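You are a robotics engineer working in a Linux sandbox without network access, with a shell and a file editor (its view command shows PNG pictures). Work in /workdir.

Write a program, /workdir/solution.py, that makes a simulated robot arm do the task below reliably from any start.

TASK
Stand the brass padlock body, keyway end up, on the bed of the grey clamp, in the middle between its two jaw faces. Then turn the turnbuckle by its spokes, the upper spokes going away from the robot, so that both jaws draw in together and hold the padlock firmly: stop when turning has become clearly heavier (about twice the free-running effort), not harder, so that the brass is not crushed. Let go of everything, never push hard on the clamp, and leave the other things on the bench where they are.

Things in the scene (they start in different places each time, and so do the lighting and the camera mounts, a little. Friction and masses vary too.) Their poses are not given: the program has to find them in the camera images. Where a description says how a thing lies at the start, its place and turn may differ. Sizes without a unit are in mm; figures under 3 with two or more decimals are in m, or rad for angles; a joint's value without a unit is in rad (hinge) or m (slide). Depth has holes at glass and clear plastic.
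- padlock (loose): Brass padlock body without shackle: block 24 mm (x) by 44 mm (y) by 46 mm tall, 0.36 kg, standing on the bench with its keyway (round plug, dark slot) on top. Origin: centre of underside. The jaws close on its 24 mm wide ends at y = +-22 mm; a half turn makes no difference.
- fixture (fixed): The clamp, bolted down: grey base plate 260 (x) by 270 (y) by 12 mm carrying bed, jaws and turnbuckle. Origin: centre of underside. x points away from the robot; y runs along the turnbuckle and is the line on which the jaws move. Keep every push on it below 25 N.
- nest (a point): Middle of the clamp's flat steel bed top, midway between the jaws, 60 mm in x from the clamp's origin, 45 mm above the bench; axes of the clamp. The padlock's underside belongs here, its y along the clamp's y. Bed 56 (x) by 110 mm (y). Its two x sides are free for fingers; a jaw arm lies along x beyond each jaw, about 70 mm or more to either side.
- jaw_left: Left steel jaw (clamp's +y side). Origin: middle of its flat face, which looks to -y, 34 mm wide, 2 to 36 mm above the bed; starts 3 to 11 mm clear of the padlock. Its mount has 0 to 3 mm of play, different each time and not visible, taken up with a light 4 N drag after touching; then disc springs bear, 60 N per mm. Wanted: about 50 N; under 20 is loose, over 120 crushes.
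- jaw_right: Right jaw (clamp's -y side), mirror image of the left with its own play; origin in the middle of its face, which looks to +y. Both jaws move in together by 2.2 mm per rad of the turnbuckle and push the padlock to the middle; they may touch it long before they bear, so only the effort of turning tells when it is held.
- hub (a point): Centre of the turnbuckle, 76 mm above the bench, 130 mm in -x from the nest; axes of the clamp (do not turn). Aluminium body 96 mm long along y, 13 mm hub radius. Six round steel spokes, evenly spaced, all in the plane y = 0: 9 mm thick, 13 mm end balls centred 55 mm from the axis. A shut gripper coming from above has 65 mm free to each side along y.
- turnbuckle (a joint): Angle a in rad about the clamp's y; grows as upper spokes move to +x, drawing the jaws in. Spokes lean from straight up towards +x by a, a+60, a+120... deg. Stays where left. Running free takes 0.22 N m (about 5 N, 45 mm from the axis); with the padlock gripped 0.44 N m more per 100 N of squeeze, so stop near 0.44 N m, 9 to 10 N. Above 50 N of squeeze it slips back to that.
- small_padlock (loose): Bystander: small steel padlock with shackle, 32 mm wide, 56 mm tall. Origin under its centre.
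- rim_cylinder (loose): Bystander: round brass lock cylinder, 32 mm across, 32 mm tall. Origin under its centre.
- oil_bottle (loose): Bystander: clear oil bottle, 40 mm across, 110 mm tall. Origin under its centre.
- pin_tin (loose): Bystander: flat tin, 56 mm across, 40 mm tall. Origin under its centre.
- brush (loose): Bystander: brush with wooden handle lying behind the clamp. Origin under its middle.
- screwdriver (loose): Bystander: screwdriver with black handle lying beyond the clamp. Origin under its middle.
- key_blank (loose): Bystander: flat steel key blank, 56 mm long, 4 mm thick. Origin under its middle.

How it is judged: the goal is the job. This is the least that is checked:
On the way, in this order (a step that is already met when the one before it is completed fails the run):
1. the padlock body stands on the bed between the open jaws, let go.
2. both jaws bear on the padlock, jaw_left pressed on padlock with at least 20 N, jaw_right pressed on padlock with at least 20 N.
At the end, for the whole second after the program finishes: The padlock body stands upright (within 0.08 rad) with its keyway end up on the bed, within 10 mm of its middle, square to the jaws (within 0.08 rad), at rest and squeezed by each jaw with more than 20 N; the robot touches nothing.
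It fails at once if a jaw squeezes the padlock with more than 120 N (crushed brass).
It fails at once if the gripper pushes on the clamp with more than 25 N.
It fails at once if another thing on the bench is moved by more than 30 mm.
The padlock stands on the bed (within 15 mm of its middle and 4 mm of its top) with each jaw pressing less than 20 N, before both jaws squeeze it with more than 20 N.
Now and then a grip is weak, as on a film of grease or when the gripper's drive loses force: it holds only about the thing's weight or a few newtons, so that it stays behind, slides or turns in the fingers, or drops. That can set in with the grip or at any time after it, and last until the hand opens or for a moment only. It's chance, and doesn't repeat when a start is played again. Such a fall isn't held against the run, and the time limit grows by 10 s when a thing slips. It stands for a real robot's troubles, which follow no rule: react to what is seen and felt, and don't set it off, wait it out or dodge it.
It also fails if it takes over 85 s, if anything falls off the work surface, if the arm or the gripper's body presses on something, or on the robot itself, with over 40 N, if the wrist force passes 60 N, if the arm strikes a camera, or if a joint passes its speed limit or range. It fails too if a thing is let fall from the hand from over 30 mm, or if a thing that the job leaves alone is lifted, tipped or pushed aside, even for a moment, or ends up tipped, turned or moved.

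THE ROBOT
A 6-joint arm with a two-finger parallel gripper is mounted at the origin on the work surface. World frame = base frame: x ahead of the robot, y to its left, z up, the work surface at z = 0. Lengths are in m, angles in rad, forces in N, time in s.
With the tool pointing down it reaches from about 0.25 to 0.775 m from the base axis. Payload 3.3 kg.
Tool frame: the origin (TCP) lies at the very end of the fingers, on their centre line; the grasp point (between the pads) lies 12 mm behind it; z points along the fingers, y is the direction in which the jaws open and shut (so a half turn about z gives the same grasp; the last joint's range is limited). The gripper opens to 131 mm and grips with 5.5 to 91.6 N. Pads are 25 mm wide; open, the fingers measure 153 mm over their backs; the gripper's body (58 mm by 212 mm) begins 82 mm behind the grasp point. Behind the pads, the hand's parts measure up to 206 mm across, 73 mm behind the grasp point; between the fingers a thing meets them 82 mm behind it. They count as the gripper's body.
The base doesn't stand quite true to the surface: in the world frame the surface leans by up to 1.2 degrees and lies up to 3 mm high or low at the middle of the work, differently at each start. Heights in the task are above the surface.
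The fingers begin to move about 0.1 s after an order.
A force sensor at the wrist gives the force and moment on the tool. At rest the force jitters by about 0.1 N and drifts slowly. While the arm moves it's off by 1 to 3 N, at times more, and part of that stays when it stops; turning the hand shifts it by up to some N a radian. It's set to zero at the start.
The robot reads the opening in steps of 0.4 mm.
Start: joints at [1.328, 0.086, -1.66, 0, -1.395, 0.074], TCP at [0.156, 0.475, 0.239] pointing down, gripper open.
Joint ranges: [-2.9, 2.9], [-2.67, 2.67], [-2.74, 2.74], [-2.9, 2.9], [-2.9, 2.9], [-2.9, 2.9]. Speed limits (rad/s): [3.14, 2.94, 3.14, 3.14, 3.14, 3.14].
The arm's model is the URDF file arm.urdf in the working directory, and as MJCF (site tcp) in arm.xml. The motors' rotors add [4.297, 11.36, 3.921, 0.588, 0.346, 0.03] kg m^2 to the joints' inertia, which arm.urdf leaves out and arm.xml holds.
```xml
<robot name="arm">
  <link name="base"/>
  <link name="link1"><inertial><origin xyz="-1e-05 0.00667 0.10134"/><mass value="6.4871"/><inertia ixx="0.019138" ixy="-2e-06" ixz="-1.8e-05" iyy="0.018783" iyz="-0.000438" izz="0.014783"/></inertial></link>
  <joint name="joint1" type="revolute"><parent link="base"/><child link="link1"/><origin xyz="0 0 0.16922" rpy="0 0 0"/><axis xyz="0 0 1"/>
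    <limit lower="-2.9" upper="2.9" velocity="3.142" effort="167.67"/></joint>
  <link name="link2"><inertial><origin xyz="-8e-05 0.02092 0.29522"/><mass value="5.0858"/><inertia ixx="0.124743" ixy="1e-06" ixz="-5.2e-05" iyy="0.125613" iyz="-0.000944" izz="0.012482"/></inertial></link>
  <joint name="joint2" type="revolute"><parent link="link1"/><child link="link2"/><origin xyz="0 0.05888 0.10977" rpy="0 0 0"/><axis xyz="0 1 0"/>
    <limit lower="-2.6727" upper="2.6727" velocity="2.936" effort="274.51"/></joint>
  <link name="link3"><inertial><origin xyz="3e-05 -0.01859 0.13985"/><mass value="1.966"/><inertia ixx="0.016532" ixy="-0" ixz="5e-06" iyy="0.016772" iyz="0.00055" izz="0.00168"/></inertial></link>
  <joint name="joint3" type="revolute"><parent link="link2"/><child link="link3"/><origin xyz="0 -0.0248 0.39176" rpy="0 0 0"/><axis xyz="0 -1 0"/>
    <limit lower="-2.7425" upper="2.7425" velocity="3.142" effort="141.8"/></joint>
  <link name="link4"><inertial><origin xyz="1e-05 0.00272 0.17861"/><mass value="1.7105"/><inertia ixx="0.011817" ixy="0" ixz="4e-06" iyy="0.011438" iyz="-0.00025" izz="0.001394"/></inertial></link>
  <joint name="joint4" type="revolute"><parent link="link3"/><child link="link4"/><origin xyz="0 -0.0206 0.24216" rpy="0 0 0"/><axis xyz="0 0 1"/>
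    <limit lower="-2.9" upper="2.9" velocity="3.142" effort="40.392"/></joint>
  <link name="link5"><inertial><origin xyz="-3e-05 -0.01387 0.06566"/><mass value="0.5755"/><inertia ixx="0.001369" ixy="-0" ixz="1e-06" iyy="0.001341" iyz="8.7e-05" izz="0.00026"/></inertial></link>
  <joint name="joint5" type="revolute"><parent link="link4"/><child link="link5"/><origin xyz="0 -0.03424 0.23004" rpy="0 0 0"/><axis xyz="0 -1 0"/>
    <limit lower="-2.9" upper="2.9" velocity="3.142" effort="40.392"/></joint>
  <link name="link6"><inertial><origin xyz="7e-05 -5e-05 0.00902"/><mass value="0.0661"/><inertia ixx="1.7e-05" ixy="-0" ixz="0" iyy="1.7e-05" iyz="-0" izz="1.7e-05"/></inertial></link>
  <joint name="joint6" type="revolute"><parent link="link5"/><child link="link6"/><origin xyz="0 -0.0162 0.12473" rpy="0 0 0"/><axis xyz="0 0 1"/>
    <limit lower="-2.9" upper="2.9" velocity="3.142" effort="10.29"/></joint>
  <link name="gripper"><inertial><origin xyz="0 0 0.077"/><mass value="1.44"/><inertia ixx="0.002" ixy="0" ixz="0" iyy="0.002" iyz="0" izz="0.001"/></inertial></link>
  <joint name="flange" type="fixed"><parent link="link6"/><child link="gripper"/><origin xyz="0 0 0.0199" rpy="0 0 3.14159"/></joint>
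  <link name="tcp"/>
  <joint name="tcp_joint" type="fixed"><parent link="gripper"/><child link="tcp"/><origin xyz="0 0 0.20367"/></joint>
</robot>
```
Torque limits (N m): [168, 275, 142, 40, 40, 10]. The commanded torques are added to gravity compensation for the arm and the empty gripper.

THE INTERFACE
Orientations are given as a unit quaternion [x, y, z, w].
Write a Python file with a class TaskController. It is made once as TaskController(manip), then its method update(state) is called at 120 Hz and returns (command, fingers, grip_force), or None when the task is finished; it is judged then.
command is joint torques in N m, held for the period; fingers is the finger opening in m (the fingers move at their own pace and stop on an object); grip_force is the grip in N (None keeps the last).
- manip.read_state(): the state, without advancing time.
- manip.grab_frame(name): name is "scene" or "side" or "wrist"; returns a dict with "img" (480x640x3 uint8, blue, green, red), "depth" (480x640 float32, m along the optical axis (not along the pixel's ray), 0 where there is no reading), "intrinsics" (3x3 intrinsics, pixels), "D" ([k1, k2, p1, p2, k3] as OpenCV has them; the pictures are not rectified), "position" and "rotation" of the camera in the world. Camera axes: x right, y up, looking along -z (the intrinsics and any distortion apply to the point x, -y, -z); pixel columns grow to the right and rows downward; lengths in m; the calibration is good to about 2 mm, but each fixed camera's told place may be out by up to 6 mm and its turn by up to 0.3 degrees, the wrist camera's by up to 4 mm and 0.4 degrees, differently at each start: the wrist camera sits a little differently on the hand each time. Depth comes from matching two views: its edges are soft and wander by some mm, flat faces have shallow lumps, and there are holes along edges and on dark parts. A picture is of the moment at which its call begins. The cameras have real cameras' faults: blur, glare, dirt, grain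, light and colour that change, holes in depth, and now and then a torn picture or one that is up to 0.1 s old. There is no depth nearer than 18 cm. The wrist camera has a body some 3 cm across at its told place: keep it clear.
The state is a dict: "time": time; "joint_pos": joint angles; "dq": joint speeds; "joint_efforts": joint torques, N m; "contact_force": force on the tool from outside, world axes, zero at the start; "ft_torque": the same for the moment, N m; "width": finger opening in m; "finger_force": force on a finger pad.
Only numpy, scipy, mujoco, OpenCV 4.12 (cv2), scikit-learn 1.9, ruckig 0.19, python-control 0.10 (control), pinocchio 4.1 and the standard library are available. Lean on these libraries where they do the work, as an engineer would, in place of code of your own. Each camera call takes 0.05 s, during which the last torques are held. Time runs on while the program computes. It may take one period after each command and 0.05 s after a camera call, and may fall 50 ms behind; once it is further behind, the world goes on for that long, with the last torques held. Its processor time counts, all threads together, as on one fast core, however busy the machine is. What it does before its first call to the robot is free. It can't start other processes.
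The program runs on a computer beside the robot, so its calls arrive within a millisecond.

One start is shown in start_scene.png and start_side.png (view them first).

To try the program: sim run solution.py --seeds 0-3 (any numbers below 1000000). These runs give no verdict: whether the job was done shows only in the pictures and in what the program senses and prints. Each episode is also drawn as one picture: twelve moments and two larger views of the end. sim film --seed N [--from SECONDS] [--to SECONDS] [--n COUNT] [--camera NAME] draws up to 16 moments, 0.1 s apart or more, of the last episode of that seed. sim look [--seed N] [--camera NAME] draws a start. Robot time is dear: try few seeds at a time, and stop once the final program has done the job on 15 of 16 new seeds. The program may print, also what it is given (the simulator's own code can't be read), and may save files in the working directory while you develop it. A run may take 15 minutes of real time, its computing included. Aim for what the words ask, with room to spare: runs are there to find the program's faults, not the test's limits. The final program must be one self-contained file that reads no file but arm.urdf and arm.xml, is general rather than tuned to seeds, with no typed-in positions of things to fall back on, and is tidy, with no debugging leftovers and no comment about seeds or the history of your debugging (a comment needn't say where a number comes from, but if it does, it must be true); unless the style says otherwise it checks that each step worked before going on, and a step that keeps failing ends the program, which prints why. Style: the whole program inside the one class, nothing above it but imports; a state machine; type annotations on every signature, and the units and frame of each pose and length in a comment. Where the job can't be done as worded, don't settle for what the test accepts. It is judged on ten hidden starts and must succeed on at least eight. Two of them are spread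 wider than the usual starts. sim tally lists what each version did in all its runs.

View /workdir/start_scene.png

View /workdir/start_side.png

```bash
cd /workdir; ls -la; cat arm.xml; sim --help; nproc; python --version
```

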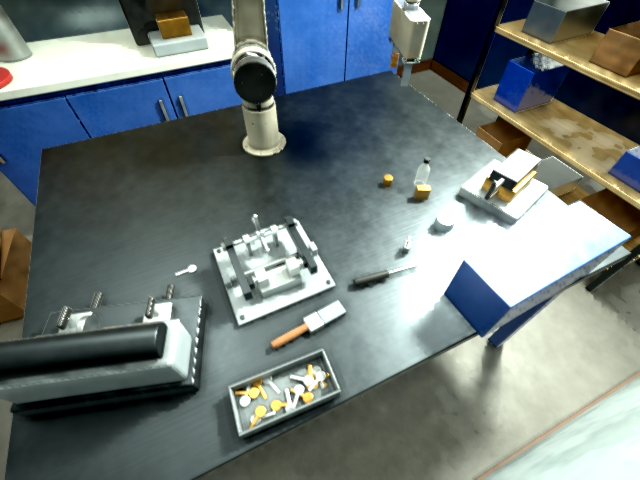

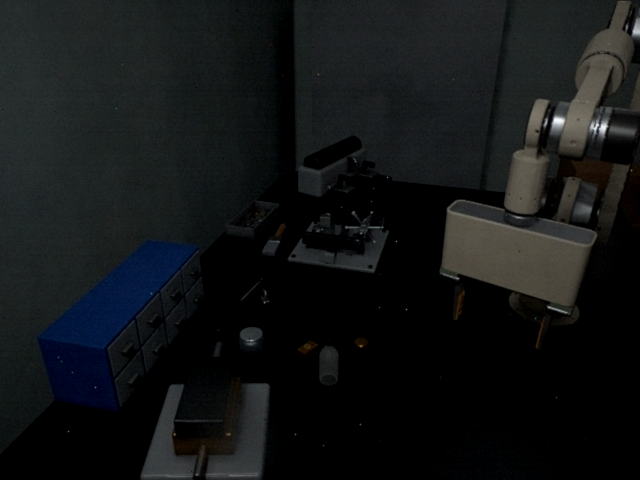

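```text
total 656
drwxr-xr-x  3 agent agent   4096 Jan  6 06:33 .
drwxr-xr-x 23 root  root    4096 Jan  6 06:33 ..
-rw-r--r--  1 agent agent   3051 Jan  1  1970 arm.urdf
-rw-r--r--  1 agent agent   2087 Jan  1  1970 arm.xml
drwxr-xr-x  2 agent agent   4096 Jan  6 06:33 pics
-rw-r--r--  1 agent agent 371567 Jan  1  1970 start_scene.png
-rw-r--r--  1 agent agent 276730 Jan  1  1970 start_side.png
<mujoco model="arm">
  <compiler angle="radian" eulerseq="XYZ"/>
  <worldbody>
    <body name="link1" pos="0 0 0.16922" euler="0 0 0">
      <joint name="joint1" axis="0 0 1" range="-2.9 2.9" armature="4.3"/>
      <inertial pos="-1e-05 0.00667 0.10134" mass="6.4871" fullinertia="0.019138 0.018783 0.014783 -2e-06 -1.8e-05 -0.000438"/>
      <body name="link2" pos="0 0.05888 0.10977" euler="0 0 0">
        <joint name="joint2" axis="0 1 0" range="-2.6727 2.6727" armature="11.4"/>
        <inertial pos="-8e-05 0.02092 0.29522" mass="5.0858" fullinertia="0.124743 0.125613 0.012482 1e-06 -5.2e-05 -0.000944"/>
        <body name="link3" pos="0 -0.0248 0.39176" euler="0 0 0">
          <joint name="joint3" axis="0 -1 0" range="-2.7425 2.7425" armature="3.92"/>
          <inertial pos="3e-05 -0.01859 0.13985" mass="1.966" fullinertia="0.016532 0.016772 0.00168 -0 5e-06 0.00055"/>
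          <body name="link4" pos="0 -0.0206 0.24216" euler="0 0 0">
            <joint name="joint4" axis="0 0 1" range="-2.9 2.9" armature="0.588"/>
            <inertial pos="1e-05 0.00272 0.17861" mass="1.7105" fullinertia="0.011817 0.011438 0.001394 0 4e-06 -0.00025"/>
            <body name="link5" pos="0 -0.03424 0.23004" euler="0 0 0">
              <joint name="joint5" axis="0 -1 0" range="-2.9 2.9" armature="0.346"/>
              <inertial pos="-3e-05 -0.01387 0.06566" mass="0.5755" fullinertia="0.001369 0.001341 0.00026 -0 1e-06 8.7e-05"/>
              <body name="link6" pos="0 -0.0162 0.12473" euler="0 0 0">
                <joint name="joint6" axis="0 0 1" range="-2.9 2.9" armature="0.0303"/>
                <inertial pos="7e-05 -5e-05 0.00902" mass="0.0661" fullinertia="1.7e-05 1.7e-05 1.7e-05 -0 0 -0"/>
                <body name="gripper" pos="0 0 0.0199" euler="0 0 3.14159">
                  <inertial pos="0 0 0.077" mass="1.44" diaginertia="0.002 0.002 0.001"/>
                  <site name="tcp" pos="0 0 0.20367"/>
                </body>
              </body>
            </body>
          </body>
        </body>
      </body>
    </body>
  </worldbody>
</mujoco>usage: sim [-h] {run,look,film,tally} ...

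positional arguments:
  {run,look,film,tally}

options:
  -h, --help            show this help message and exit
4
Python 3.13.15
```

```bash
cd /workdir; sim run --help; sim look --help; sim film --help; sim tally --help; ls pics; sim look --seed 1 --camera wrist; sim look --seed 1; sim look --seed 2;  python -c "import matplotlib; print(matplotlib.__version__)"; pip list 2>/dev/null
```

```text
usage: sim run [-h] [--seeds SEEDS] [--film] program

positional arguments:
  program

options:
  -h, --help     show this help message and exit
  --seeds SEEDS
  --film
usage: sim look [-h] [--seed SEED] [--camera CAMERA]

options:
  -h, --help       show this help message and exit
  --seed SEED
  --camera CAMERA
usage: sim film [-h] [--seed SEED] [--from START] [--to STOP] [--n N]
                [--camera CAMERA]

options:
  -h, --help       show this help message and exit
  --seed SEED
  --from START
  --to STOP
  --n N
  --camera CAMERA
usage: sim tally [-h] [program]

positional arguments:
  program

options:
  -h, --help  show this help message and exit
picture: /workdir/pics/look_1.png
picture: /workdir/pics/look_2.png
picture: /workdir/pics/look_3.png
3.11.2
```

View /workdir/pics/look_1.png

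View /workdir/pics/look_2.png

View /workdir/pics/look_3.png

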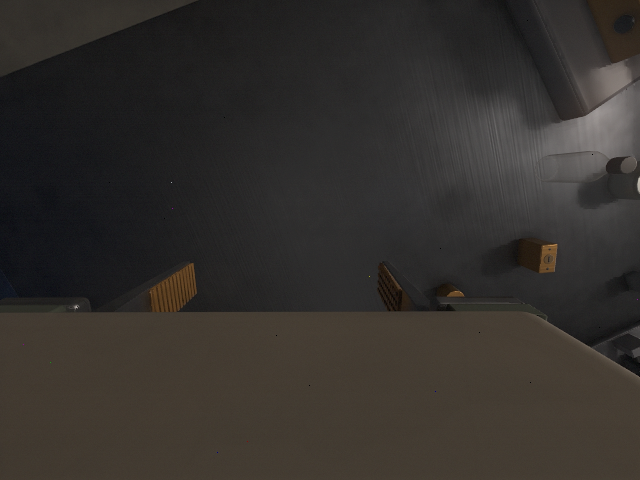

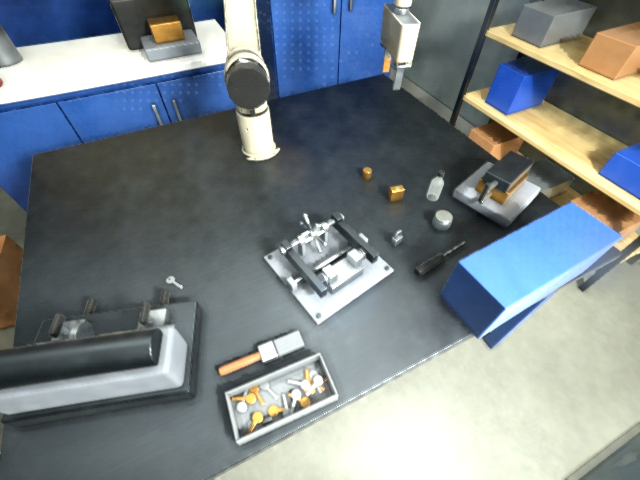

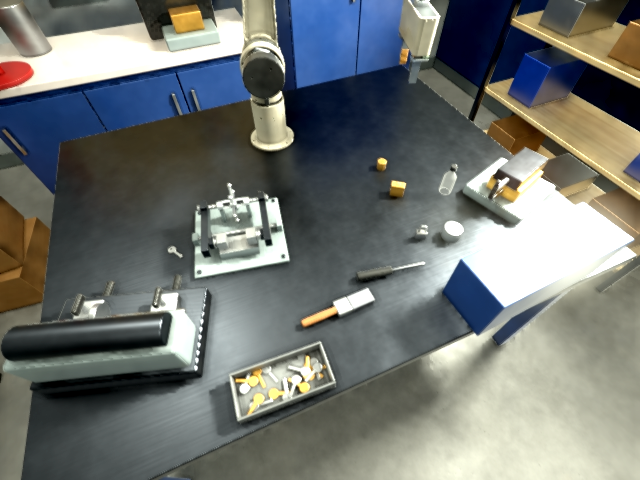

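```bash
cd /workdir; mkdir -p data dev; cat > dev/grab0.py <<'E'
import numpy as np, pickle, time, os, glob
class TaskController:
    def __init__(s, manip):
        s.m=manip; s.k=0
    def update(s, st):
        d={n:s.m.grab_frame(n) for n in ['scene','side','wrist']}
        d['st']=st
        i=len(glob.glob('/workdir/data/start_*.pkl'))
        pickle.dump(d,open(f'/workdir/data/start_{i}.pkl','wb'))
        print(i,st)
        for n in ['scene','side','wrist']:
            print(n,{k:v for k,v in d[n].items() if k not in('img','depth')})
        return None
E
sim run dev/grab0.py --seeds 0-5 | cut -c1-400 | head -120; ls data
```

```text
seed 0: ran (1.45 s)
  peaks (forces smoothed over 0.04 s; joint_speed as a share of its limit): {'wrist_N': 0.02, 'joint_speed': 0.0}
  printed:
    3 {'time': 0.0, 'joint_pos': array([ 1.32799838e+00,  8.64954938e-02, -1.66077965e+00,  1.13892633e-04,
           -1.39519495e+00,  7.39935683e-02]), 'dq': array([ 3.98720492e-04, -2.30593560e-04, -8.05143978e-04, -3.33965125e-04,
           -6.62535537e-04, -2.56509035e-05]), 'joint_efforts': array([-2.61963083e-02, -2.25589625e+01,  1.90122921e+01, -9.75310070e-01,
           -3.92022968e-02,  2.41149961e-03]), 'contact_force': array([0., 0., 0.]), 'ft_torque': array([-6.03418623e-05, -8.49029280e-04,  5.13586641e-04]), 'finger_force': 0.0, 'width': 0.13136899999999999}
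    scene {'intrinsics': array([[329.51111111,   0.        , 319.5       ],
           [  0.        , 329.51111111, 239.5       ],
           [  0.        ,   0.        ,   1.        ]]), 'D': array([-0.0091,  0.0116,  0.    ,  0.    ,  0.    ]), 'position': array([ 1.1009355 , -0.26066578,  0.81291853]), 'rotation': array([0.27266792, 0.17114528, 0.52110213, 0.79045181])}
    side {'intrinsics': array([[535.39,   0.  , 319.5 ],
           [  0.  , 535.39, 239.5 ],
           [  0.  ,   0.  ,   1.  ]]), 'D': array([0., 0., 0., 0., 0.]), 'position': array([0.24705857, 1.24552449, 0.76207534]), 'rotation': array([-0.06428114,  0.51499537,  0.84628293, -0.12022021])}
    wrist {'intrinsics': array([[268.51333333,   0.        , 319.5       ],
           [  0.        , 268.51333333, 239.5       ],
           [  0.        ,   0.        ,   1.        ]]), 'D': array([0., 0., 0., 0., 0.]), 'position': array([0.19921498, 0.53373207, 0.421162  ]), 'rotation': array([-0.11558072,  0.01885767, -0.15660809,  0.98069332])}
seed 1: ran (1.45 s)
  peaks (forces smoothed over 0.04 s; joint_speed as a share of its limit): {'wrist_N': 0.03, 'joint_speed': 0.0}
  printed:
    1 {'time': 0.0, 'joint_pos': array([ 1.32800948e+00,  8.64898563e-02, -1.66078505e+00,  1.16302363e-04,
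           -1.39520157e+00,  7.40013861e-02]), 'dq': array([-1.49438528e-04,  1.56056727e-04, -6.88737514e-04, -3.65964881e-05,
            8.62830879e-04,  6.66410596e-04]), 'joint_efforts': array([-3.78039140e-01, -2.20954773e+01,  1.91199678e+01, -1.02140724e+00,
            2.28663321e-02,  5.57902888e-03]), 'contact_force': array([0., 0., 0.]), 'ft_torque': array([0.00984073, 0.00656011, 0.0037081 ]), 'finger_force': 0.0, 'width': 0.13136899999999999}
    scene {'intrinsics': array([[329.51111111,   0.        , 319.5       ],
           [  0.        , 329.51111111, 239.5       ],
           [  0.        ,   0.        ,   1.        ]]), 'D': array([-0.0091,  0.0116,  0.    ,  0.    ,  0.    ]), 'position': array([ 1.11662361, -0.274427  ,  0.76763155]), 'rotation': array([0.28971426, 0.18285273, 0.49773478, 0.79680023])}
    side {'intrinsics': array([[535.39,   0.  , 319.5 ],
           [  0.  , 535.39, 239.5 ],
           [  0.  ,   0.  ,   1.  ]]), 'D': array([0., 0., 0., 0., 0.]), 'position': array([0.25863767, 1.26943162, 0.7645566 ]), 'rotation': array([-0.06640661,  0.51583533,  0.84749909, -0.10606299])}
    wrist {'intrinsics': array([[268.51333333,   0.        , 319.5       ],
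           [  0.        , 268.51333333, 239.5       ],
           [  0.        ,   0.        ,   1.        ]]), 'D': array([0., 0., 0., 0., 0.]), 'position': array([0.19920715, 0.53373213, 0.42115925]), 'rotation': array([-0.11558083,  0.01886002, -0.15660424,  0.98069388])}
seed 2: ran (1.45 s)
  peaks (forces smoothed over 0.04 s; joint_speed as a share of its limit): {'wrist_N': 0.02, 'joint_speed': 0.0}
  printed:
    0 {'time': 0.0, 'joint_pos': array([ 1.32800329e+00,  8.65002166e-02, -1.66078151e+00,  1.12155160e-04,
           -1.39519575e+00,  7.40035755e-02]), 'dq': array([-0.00024858, -0.0003391 ,  0.00049302,  0.00028148,  0.00047979,
           -0.00060816]), 'joint_efforts': array([ 5.80234403e-02, -2.26784054e+01,  1.89872424e+01, -9.64066571e-01,
           -5.13543536e-02, -4.21073441e-03]), 'contact_force': array([0., 0., 0.]), 'ft_torque': array([-0.00015107,  0.00142964,  0.00107808]), 'finger_force': 0.0, 'width': 0.13136899999999999}
    scene {'intrinsics': array([[329.51111111,   0.        , 319.5       ],
           [  0.        , 329.51111111, 239.5       ],
           [  0.        ,   0.        ,   1.        ]]), 'D': array([-0.0091,  0.0116,  0.    ,  0.    ,  0.    ]), 'position': array([ 1.11654666, -0.25511592,  0.79599617]), 'rotation': array([0.2682503 , 0.17890097, 0.52466446, 0.78788541])}
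    side {'intrinsics': array([[535.39,   0.  , 319.5 ],
           [  0.  , 535.39, 239.5 ],
           [  0.  ,   0.  ,   1.  ]]), 'D': array([0., 0., 0., 0., 0.]), 'position': array([0.24028689, 1.26069995, 0.79889928]), 'rotation': array([-0.07073038,  0.50828546,  0.85040063, -0.11602529])}
    wrist {'intrinsics': array([[268.51333333,   0.        , 319.5       ],
           [  0.        , 268.51333333, 239.5       ],
           [  0.        ,   0.        ,   1.        ]]), 'D': array([0., 0., 0., 0., 0.]), 'position': array([0.19921421, 0.53373975, 0.42114907]), 'rotation': array([-0.11558065,  0.01885715, -0.15660902,  0.98069319])}
seed 3: ran (1.45 s)
  peaks (forces smoothed over 0.04 s; joint_speed as a share of its limit): {'wrist_N': 0.02, 'joint_speed': 0.0}
  printed:
    2 {'time': 0.0, 'joint_pos': array([ 1.32799212e+00,  8.64976700e-02, -1.66078464e+00,  1.04785918e-04,
           -1.39519030e+00,  7.39998521e-02]), 'dq': array([-3.79183066e-04,  4.12495863e-04,  7.56731765e-05,  4.39699074e-04,
           -1.57758351e-04, -4.22258119e-04]), 'joint_efforts': array([ 4.33337328e-01, -2.25677661e+01,  1.90100615e+01, -8.96255652e-01,
           -3.46235596e-02, -9.17966157e-04]), 'contact_force': array([0., 0., 0.]), 'ft_torque': array([-0.00774706,  0.0012134 ,  0.00590578]), 'finger_force': 0.0, 'width': 0.13136899999999999}
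    scene {'intrinsics': array([[329.51111111,   0.        , 319.5       ],
           [  0.        , 329.51111111, 239.5       ],
           [  0.        ,   0.        ,   1.        ]]), 'D': array([-0.0091,  0.0116,  0.    ,  0.    ,  0.    ]), 'position': array([ 1.10323459, -0.26550865,  0.80671244]), 'rotation': array([0.26556012, 0.16930934, 0.52146363, 0.7930245 ])}
    side {'intrinsics': array([[535.39,   0.  , 319.5 ],
           [  0.  , 535.39, 239.5 ],
           [  0.  ,   0.  ,   1.  ]]), 'D': array([0., 0., 0., 0., 0.]), 'position': array([0.21156167, 1.27349637, 0.74361066]), 'rotation': array([-0.07544413,  0.52793659,  0.83882078, -0.10941137])}
    wrist {'intrinsics': array([[268.51333333,   0.        , 319.5       ],
           [  0.        , 268.51333333, 239.5       ],
           [  0.        ,   0.        ,   1.        ]]), 'D': array([0., 0., 0., 0., 0.]), 'position': array([0.19922153, 0.53373288, 0.42115916]), 'rotation': array([-0.1155809 ,  0.01885415, -0.15661309,  0.98069257])}
seed 4: ran (1.45 s)
  peaks (forces smoothed over 0.04 s; joint_speed as a share of its limit): {'wrist_N': 0.02, 'joint_speed': 0.0}
  printed:
    4 {'time': 0.0, 'joint_pos': array([ 1.32800734e+00,  8.64894185e-02, -1.66078413e+00,  1.18923369e-04,
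           -1.39520157e+00,  7.39996870e-02]), 'dq': array([-8.44430492e-05,  2.04101805e-04, -2.36084269e-04, -3.57453699e-04,
           -3.67615900e-04,  1.62306956e-04]), 'joint_efforts': array([-2.67378735e-01, -2.20711911e+01,  1.91244490e+01, -1.00213512e+00,
            1.57673510e-02, -3.19750748e-03]), 'contact_force': array([0., 0., 0.]), 'ft_torque': array([ 0.00137427, -0.00257034,  0.01202793]), 'finger_force': 0.0, 'width': 0.13136899999999999}
    scene {'intrinsics': array([[329.51111111,   0.        , 319.5       ],
           [  0.        , 329.51111111, 239.5       ],
           [  0.        ,   0.        ,   1.        ]]), 'D': array([-0.0091,  0.0116,  0.    ,  0.    ,  0.    ]), 'position': array([ 1.12524147, -0.23307267,  0.79754586]), 'rotation': array([0.28021601, 0.19443634, 0.51469146, 0.78661694])}
    side {'intrinsics': array([[535.39,   0.  , 319.5 ],
           [  0.  , 535.39, 239.5 ],
           [  0.  ,   0.  ,   1.  ]]), 'D': array([0., 0., 0., 0., 0.]), 'position': array([0.27043377, 1.24306816, 0.77717081]), 'rotation': array([-0.05363308,  0.51458241,  0.8490256 , -0.10716324])}
    wrist {'intrinsics': array([[268.51333333,   0.        , 319.5       ],
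           [  0.        , 268.51333333, 239.5       ],
           [  0.        ,   0.        ,   1.        ]]), 'D': array([0., 0., 0., 0., 0.]), 'position': array([0.19920792, 0.53372917, 0.42115928]), 'rotation': array([-0.11558092,  0.01885914, -0.15660551,  0.98069368])}
seed 5: ran (1.45 s)
  peaks (forces smoothed over 0.04 s; joint_speed as a share of its limit): {'wrist_N': 0.04, 'joint_speed': 0.0}
  printed:
    5 {'time': 0.0, 'joint_pos': array([ 1.32800275e+00,  8.64982947e-02, -1.66078287e+00,  1.09111889e-04,
           -1.39519021e+00,  7.39958818e-02]), 'dq': array([ 2.17662824e-04,  8.53359850e-04, -3.97481096e-04, -7.11203847e-04,
            2.42961785e-04, -3.76952364e-05]), 'joint_efforts': array([-3.47506905e-02, -2.27605404e+01,  1.89636735e+01, -9.74461164e-01,
           -6.61908636e-02,  2.80047139e-03]), 'contact_force': array([0., 0., 0.]), 'ft_torque': array([-0.01157557, -0.00407125, -0.00098756]), 'finger_force': 0.0, 'width': 0.13136899999999999}
    scene {'intrinsics': array([[329.51111111,   0.        , 319.5       ],
           [  0.        , 329.51111111, 239.5       ],
           [  0.        ,   0.        ,   1.        ]]), 'D': array([-0.0091,  0.0116,  0.    ,  0.    ,  0.    ]), 'position': array([ 1.10737974, -0.27823307,  0.79508651]), 'rotation': array([0.28013264, 0.16763527, 0.51905843, 0.78993827])}
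    side {'intrinsics': array([[535.39,   0.  , 319.5 ],
           [  0.  , 535.39, 239.5 ],
           [  0.  ,   0.  ,   1.  ]]), 'D': array([0., 0., 0., 0., 0.]), 'position': array([0.22862592, 1.25272388, 0.78593089]), 'rotation': array([-0.07860576,  0.51320391,  0.84853881, -0.10210176])}
    wrist {'intrinsics': array([[268.51333333,   0.        , 319.5       ],
           [  0.        , 268.51333333, 239.5       ],
           [  0.        ,   0.        ,   1.        ]]), 'D': array([0., 0., 0., 0., 0.]), 'position': array([0.19921429, 0.53374036, 0.42115218]), 'rotation': array([-0.11558065,  0.01885801, -0.15660803,  0.98069333])}
6 run
start_0.pkl
start_1.pkl
start_2.pkl
start_3.pkl
start_4.pkl
start_5.pkl
```

```bash
cd /workdir; cat > dev/util.py <<'E'
import numpy as np, cv2, pickle, mujoco
from scipy.spatial.transform import Rotation as Rot
def cloud(f):
    v,u=np.mgrid[:480,:640]
    n=cv2.undistortPoints(np.stack([u,v],-1).reshape(-1,1,2).astype(np.float64),f['intrinsics'],f['D']).reshape(480,640,2)
    d=f['depth']
    p=np.stack([n[...,0]*d,-n[...,1]*d,-d],-1)
    return p@Rot.from_quat(f['rotation']).as_matrix().T+f['position'], d>0
M=mujoco.MjModel.from_xml_path('/workdir/arm.xml'); D=mujoco.MjData(M)
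def fk(q):
    D.qpos[:]=q; mujoco.mj_kinematics(M,D); return D.site_xpos[0].copy(), D.site_xmat[0].reshape(3,3).copy()
E
cat > dev/v0.py <<'E'
from util import *
import matplotlib; matplotlib.use('Agg'); import matplotlib.pyplot as plt
fig,ax=plt.subplots(3,4,figsize=(22,16))
for i in range(6):
    d=pickle.load(open(f'/workdir/data/start_{i}.pkl','rb'))
    P,ok=cloud(d['scene']); m=ok&(P[...,2]>-.03)&(P[...,2]<.2)
    a=ax.flat[2*i]; a.scatter(P[m][:,0],P[m][:,1],c=P[m][:,2],s=2,vmin=-.01,vmax=.1,cmap='turbo'); a.set_xlim(.1,.95);a.set_ylim(-.45,.65);a.set_aspect(1);a.grid()
    a=ax.flat[2*i+1]; a.scatter(P[m][:,0],P[m][:,1],c=d['scene']['img'][m][:,::-1]/255,s=4); a.set_xlim(.1,.95);a.set_ylim(-.45,.65);a.set_aspect(1)
plt.tight_layout();plt.savefig('/workdir/pics/a.png',dpi=80)
p,R=fk(d['st']['joint_pos']); print(p,R)
print(R.T@(d['wrist']['position']-p), R.T@Rot.from_quat(d['wrist']['rotation']).as_matrix())
E
cd dev; python v0.py
```

View /workdir/pics/a.png

```text
[0.15566321 0.47490777 0.23807586] [[ 3.11532880e-01  9.50235321e-01 -3.15540371e-04]
 [ 9.50234962e-01 -3.11533037e-01 -8.27118170e-04]
 [-8.84258150e-04 -4.21629872e-05 -9.99999608e-01]]
[ 0.06931049  0.02304776 -0.18313865] [[ 5.71527001e-06  9.72776582e-01  2.31744949e-01]
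 [ 9.99999723e-01 -1.77969645e-04  7.22386554e-04]
 [ 7.43964289e-04  2.31744881e-01 -9.72776314e-01]]
```

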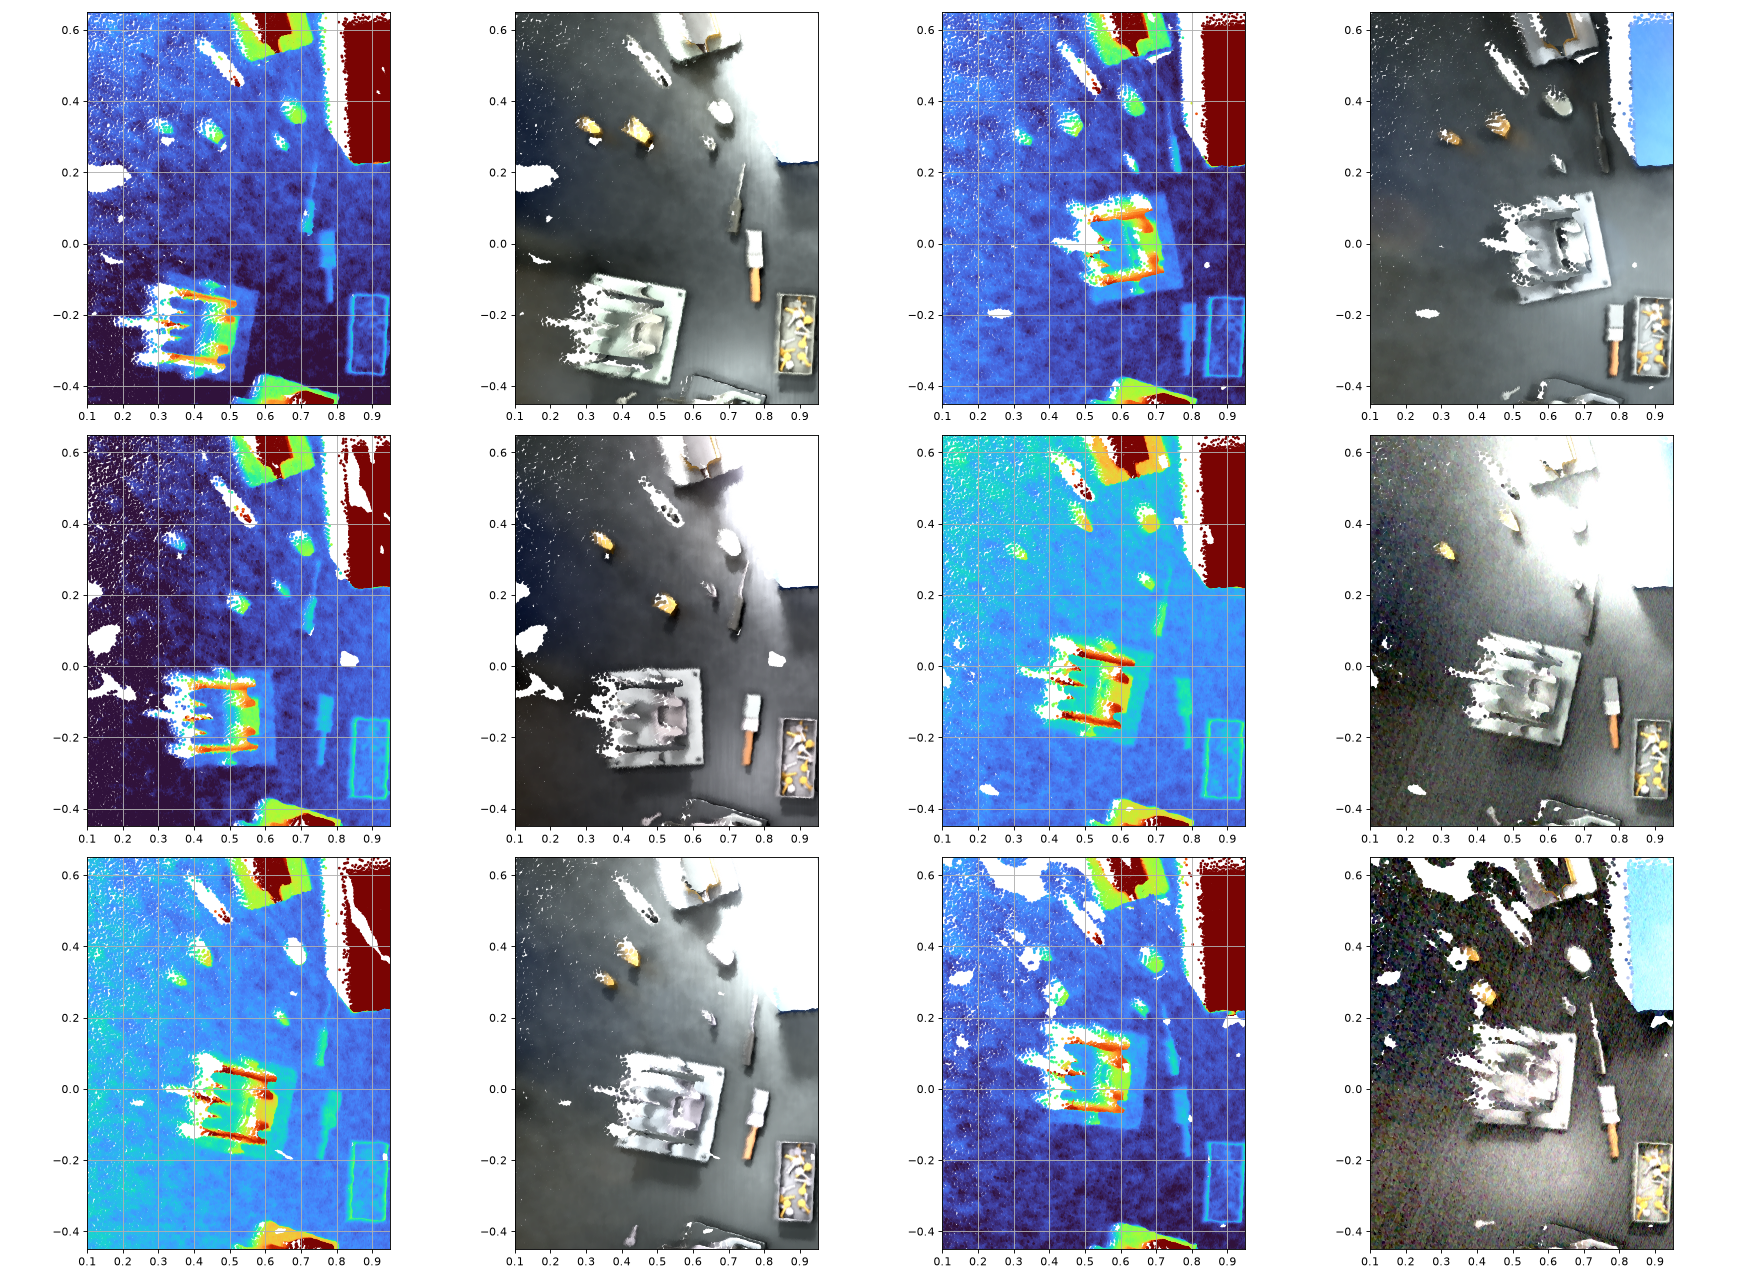

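```bash
cd /workdir; cat > dev/probe1.py <<'E'
import numpy as np, pickle, mujoco, ruckig
from scipy.spatial.transform import Rotation as Rot
class TaskController:
    DT=1/120
    def __init__(s, manip):
        s.m=manip
        s.M=mujoco.MjModel.from_xml_path('arm.xml'); s.M.opt.gravity[:]=0; s.D=mujoco.MjData(s.M)
        s.log=[]; s.frames=[]; s.g=None; s.w=0.131; s.I=np.zeros(6)
    def kin(s,q):
        s.D.qpos[:]=q; mujoco.mj_kinematics(s.M,s.D); mujoco.mj_comPos(s.M,s.D)
        J=np.zeros((6,6)); mujoco.mj_jacSite(s.M,s.D,J[:3],J[3:],0)
        return s.D.site_xpos[0].copy(), s.D.site_xmat[0].reshape(3,3).copy(),J
    def R(s,yaw):
        c,n=np.cos(yaw),np.sin(yaw); return np.array([[c,n,0],[n,-c,0],[0,0,-1.]])
    def ik(s,x,q):
        for _ in range(3):
            p,R,J=s.kin(q); e=np.r_[x[:3]-p,Rot.from_matrix(s.R(x[3])@R.T).as_rotvec()]
            q=q+np.linalg.solve(J,e)
        return q,J
    def move(s,x,v=.4,a=1.2):
        inp=ruckig.InputParameter(4); inp.current_position=list(s.x); inp.target_position=list(x)
        inp.max_velocity=[v]*3+[2.]; inp.max_acceleration=[a]*3+[6.]; inp.max_jerk=[8.]*3+[40.]
        inp.synchronization=ruckig.Synchronization.Phase
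        tr=ruckig.Trajectory(4); ruckig.Ruckig(4).calculate(inp,tr); t0=s.st['time']
        while True:
            t=min(s.st['time']-t0,tr.duration); p,vv,aa=tr.at_time(t); s.x,s.v,s.a=np.array(p),np.array(vv),np.array(aa)
            yield
            if t>=tr.duration: break
    def wait(s,T):
        t0=s.st['time']
        while s.st['time']-t0<T: yield
    def snap(s,n=2):
        yield from s.wait(.4)
        for i in range(n):
            f=s.m.grab_frame('wrist'); f['st']=s.st; s.frames.append(f); yield from s.wait(.05)
    def run(s):
        px,py=.47,.33; cx,cy,cyaw=.60,0.,.2
        yield from s.move([px-.04,py-.03,.2,.6]); yield from s.snap()
        yield from s.move([px,py,.13,.6]); yield from s.snap()
        yield from s.move([px,py,.2,.6])
        y=cyaw+np.pi/2
        yield from s.move([cx,cy,.25,y]); yield from s.snap()
        yield from s.move([cx,cy,.17,y]); yield from s.snap()
        n=np.array([cx+.06*np.cos(cyaw),cy+.06*np.sin(cyaw)])
        yield from s.move([*n,.17,y]);yield from s.move([*n,.12,y]); yield from s.snap()
        yield from s.move([*n,.17,y]);yield from s.move([cx,cy,.17,y-np.pi]); yield from s.snap()
        s.w=0
        yield from s.move([cx-.07,cy+.05,.17,y]); yield from s.snap()
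        yield from s.wait(1)
        for v in [.02,.05]:
            yield from s.move([cx-.01,cy+.05,.17,y],v,.3); yield from s.wait(.5)
            yield from s.move([cx-.07,cy+.05,.17,y],.2); yield from s.wait(.5)
        yield from s.snap(1)
        pickle.dump((s.log,s.frames),open('data/probe1.pkl','wb'))
    def update(s,st):
        s.st=st
        if s.g is None:
            s.q=st['joint_pos'].copy(); p,R,J=s.kin(s.q); s.x=np.r_[p,np.arctan2(R[1,0],R[0,0])]; s.v=np.zeros(4); s.a=np.zeros(4); s.g=s.run(); s.qd=np.zeros(6)
        try: next(s.g)
        except StopIteration: return None
        s.q,J=s.ik(s.x,s.q)
        qd=np.linalg.solve(J,np.r_[s.v[:3],0,0,s.v[3]])
        qdd=np.linalg.solve(J,np.r_[s.a[:3],0,0,s.a[3]])
        e=s.q-st['joint_pos']; ed=qd-st['dq']
        w=np.array([25,25,25,30,30,35.])
        s.I+=e*s.DT*w*w*4
        s.D.qpos[:]=st['joint_pos']; s.D.qvel[:]=qd; s.D.qacc[:]=qdd+w*w*e+1.6*w*ed+s.I
        mujoco.mj_inverse(s.M,s.D); tau=s.D.qfrc_inverse.copy()
        s.log.append(dict(st,qr=s.q.copy(),qd=qd,qdd=qdd,x=s.x.copy(),tau=tau))
        return tau,s.w,40.
E
sim run dev/probe1.py --seeds 1
cat > dev/v1.py <<'E'
from util import *
import matplotlib; matplotlib.use('Agg'); import matplotlib.pyplot as plt
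log,fr=pickle.load(open('/workdir/data/probe1.pkl','rb'))
A={k:np.array([l[k] for l in log]) for k in log[0]}
t=A['time']; P=np.array([fk(q)[0] for q in A['joint_pos']])
fig,ax=plt.subplots(7,1,figsize=(20,16),sharex=True)
ax[0].plot(t,(P-A['x'][:,:3])*1e3); ax[1].plot(t,A['qr']-A['joint_pos']); ax[2].plot(t,A['tau']); ax[3].plot(t,A['contact_force']);ax[4].plot(t,A['ft_torque']);ax[5].plot(t,A['dq']);ax[6].plot(t,A['width'])
for a in ax:a.grid()
plt.tight_layout();plt.savefig('/workdir/pics/a.png',dpi=85)
ims=[]
for f in fr[::2]:
    P,ok=cloud(f); h=cv2.applyColorMap(np.clip((P[...,2]+.01)/.15*255,0,255).astype(np.uint8),cv2.COLORMAP_TURBO); h[~ok]=0
    ims.append(np.hstack([f['img'][:330],h[:330]]))
cv2.imwrite('/workdir/pics/b.png',np.vstack(ims[:4]));cv2.imwrite('/workdir/pics/c.png',np.vstack(ims[4:]))
E
cd dev; python v1.py
```

View /workdir/pics/a.png

View /workdir/pics/b.png

View /workdir/pics/c.png

```text
seed 1: ran (24.82 s, 0.1 s of it while the program computed)
  peaks (forces smoothed over 0.04 s; joint_speed as a share of its limit): {'wrist_N': 2.17, 'joint_speed': 0.7}
seed 1 drawn, picture: /workdir/pics/film_7_1.png
1 run
```

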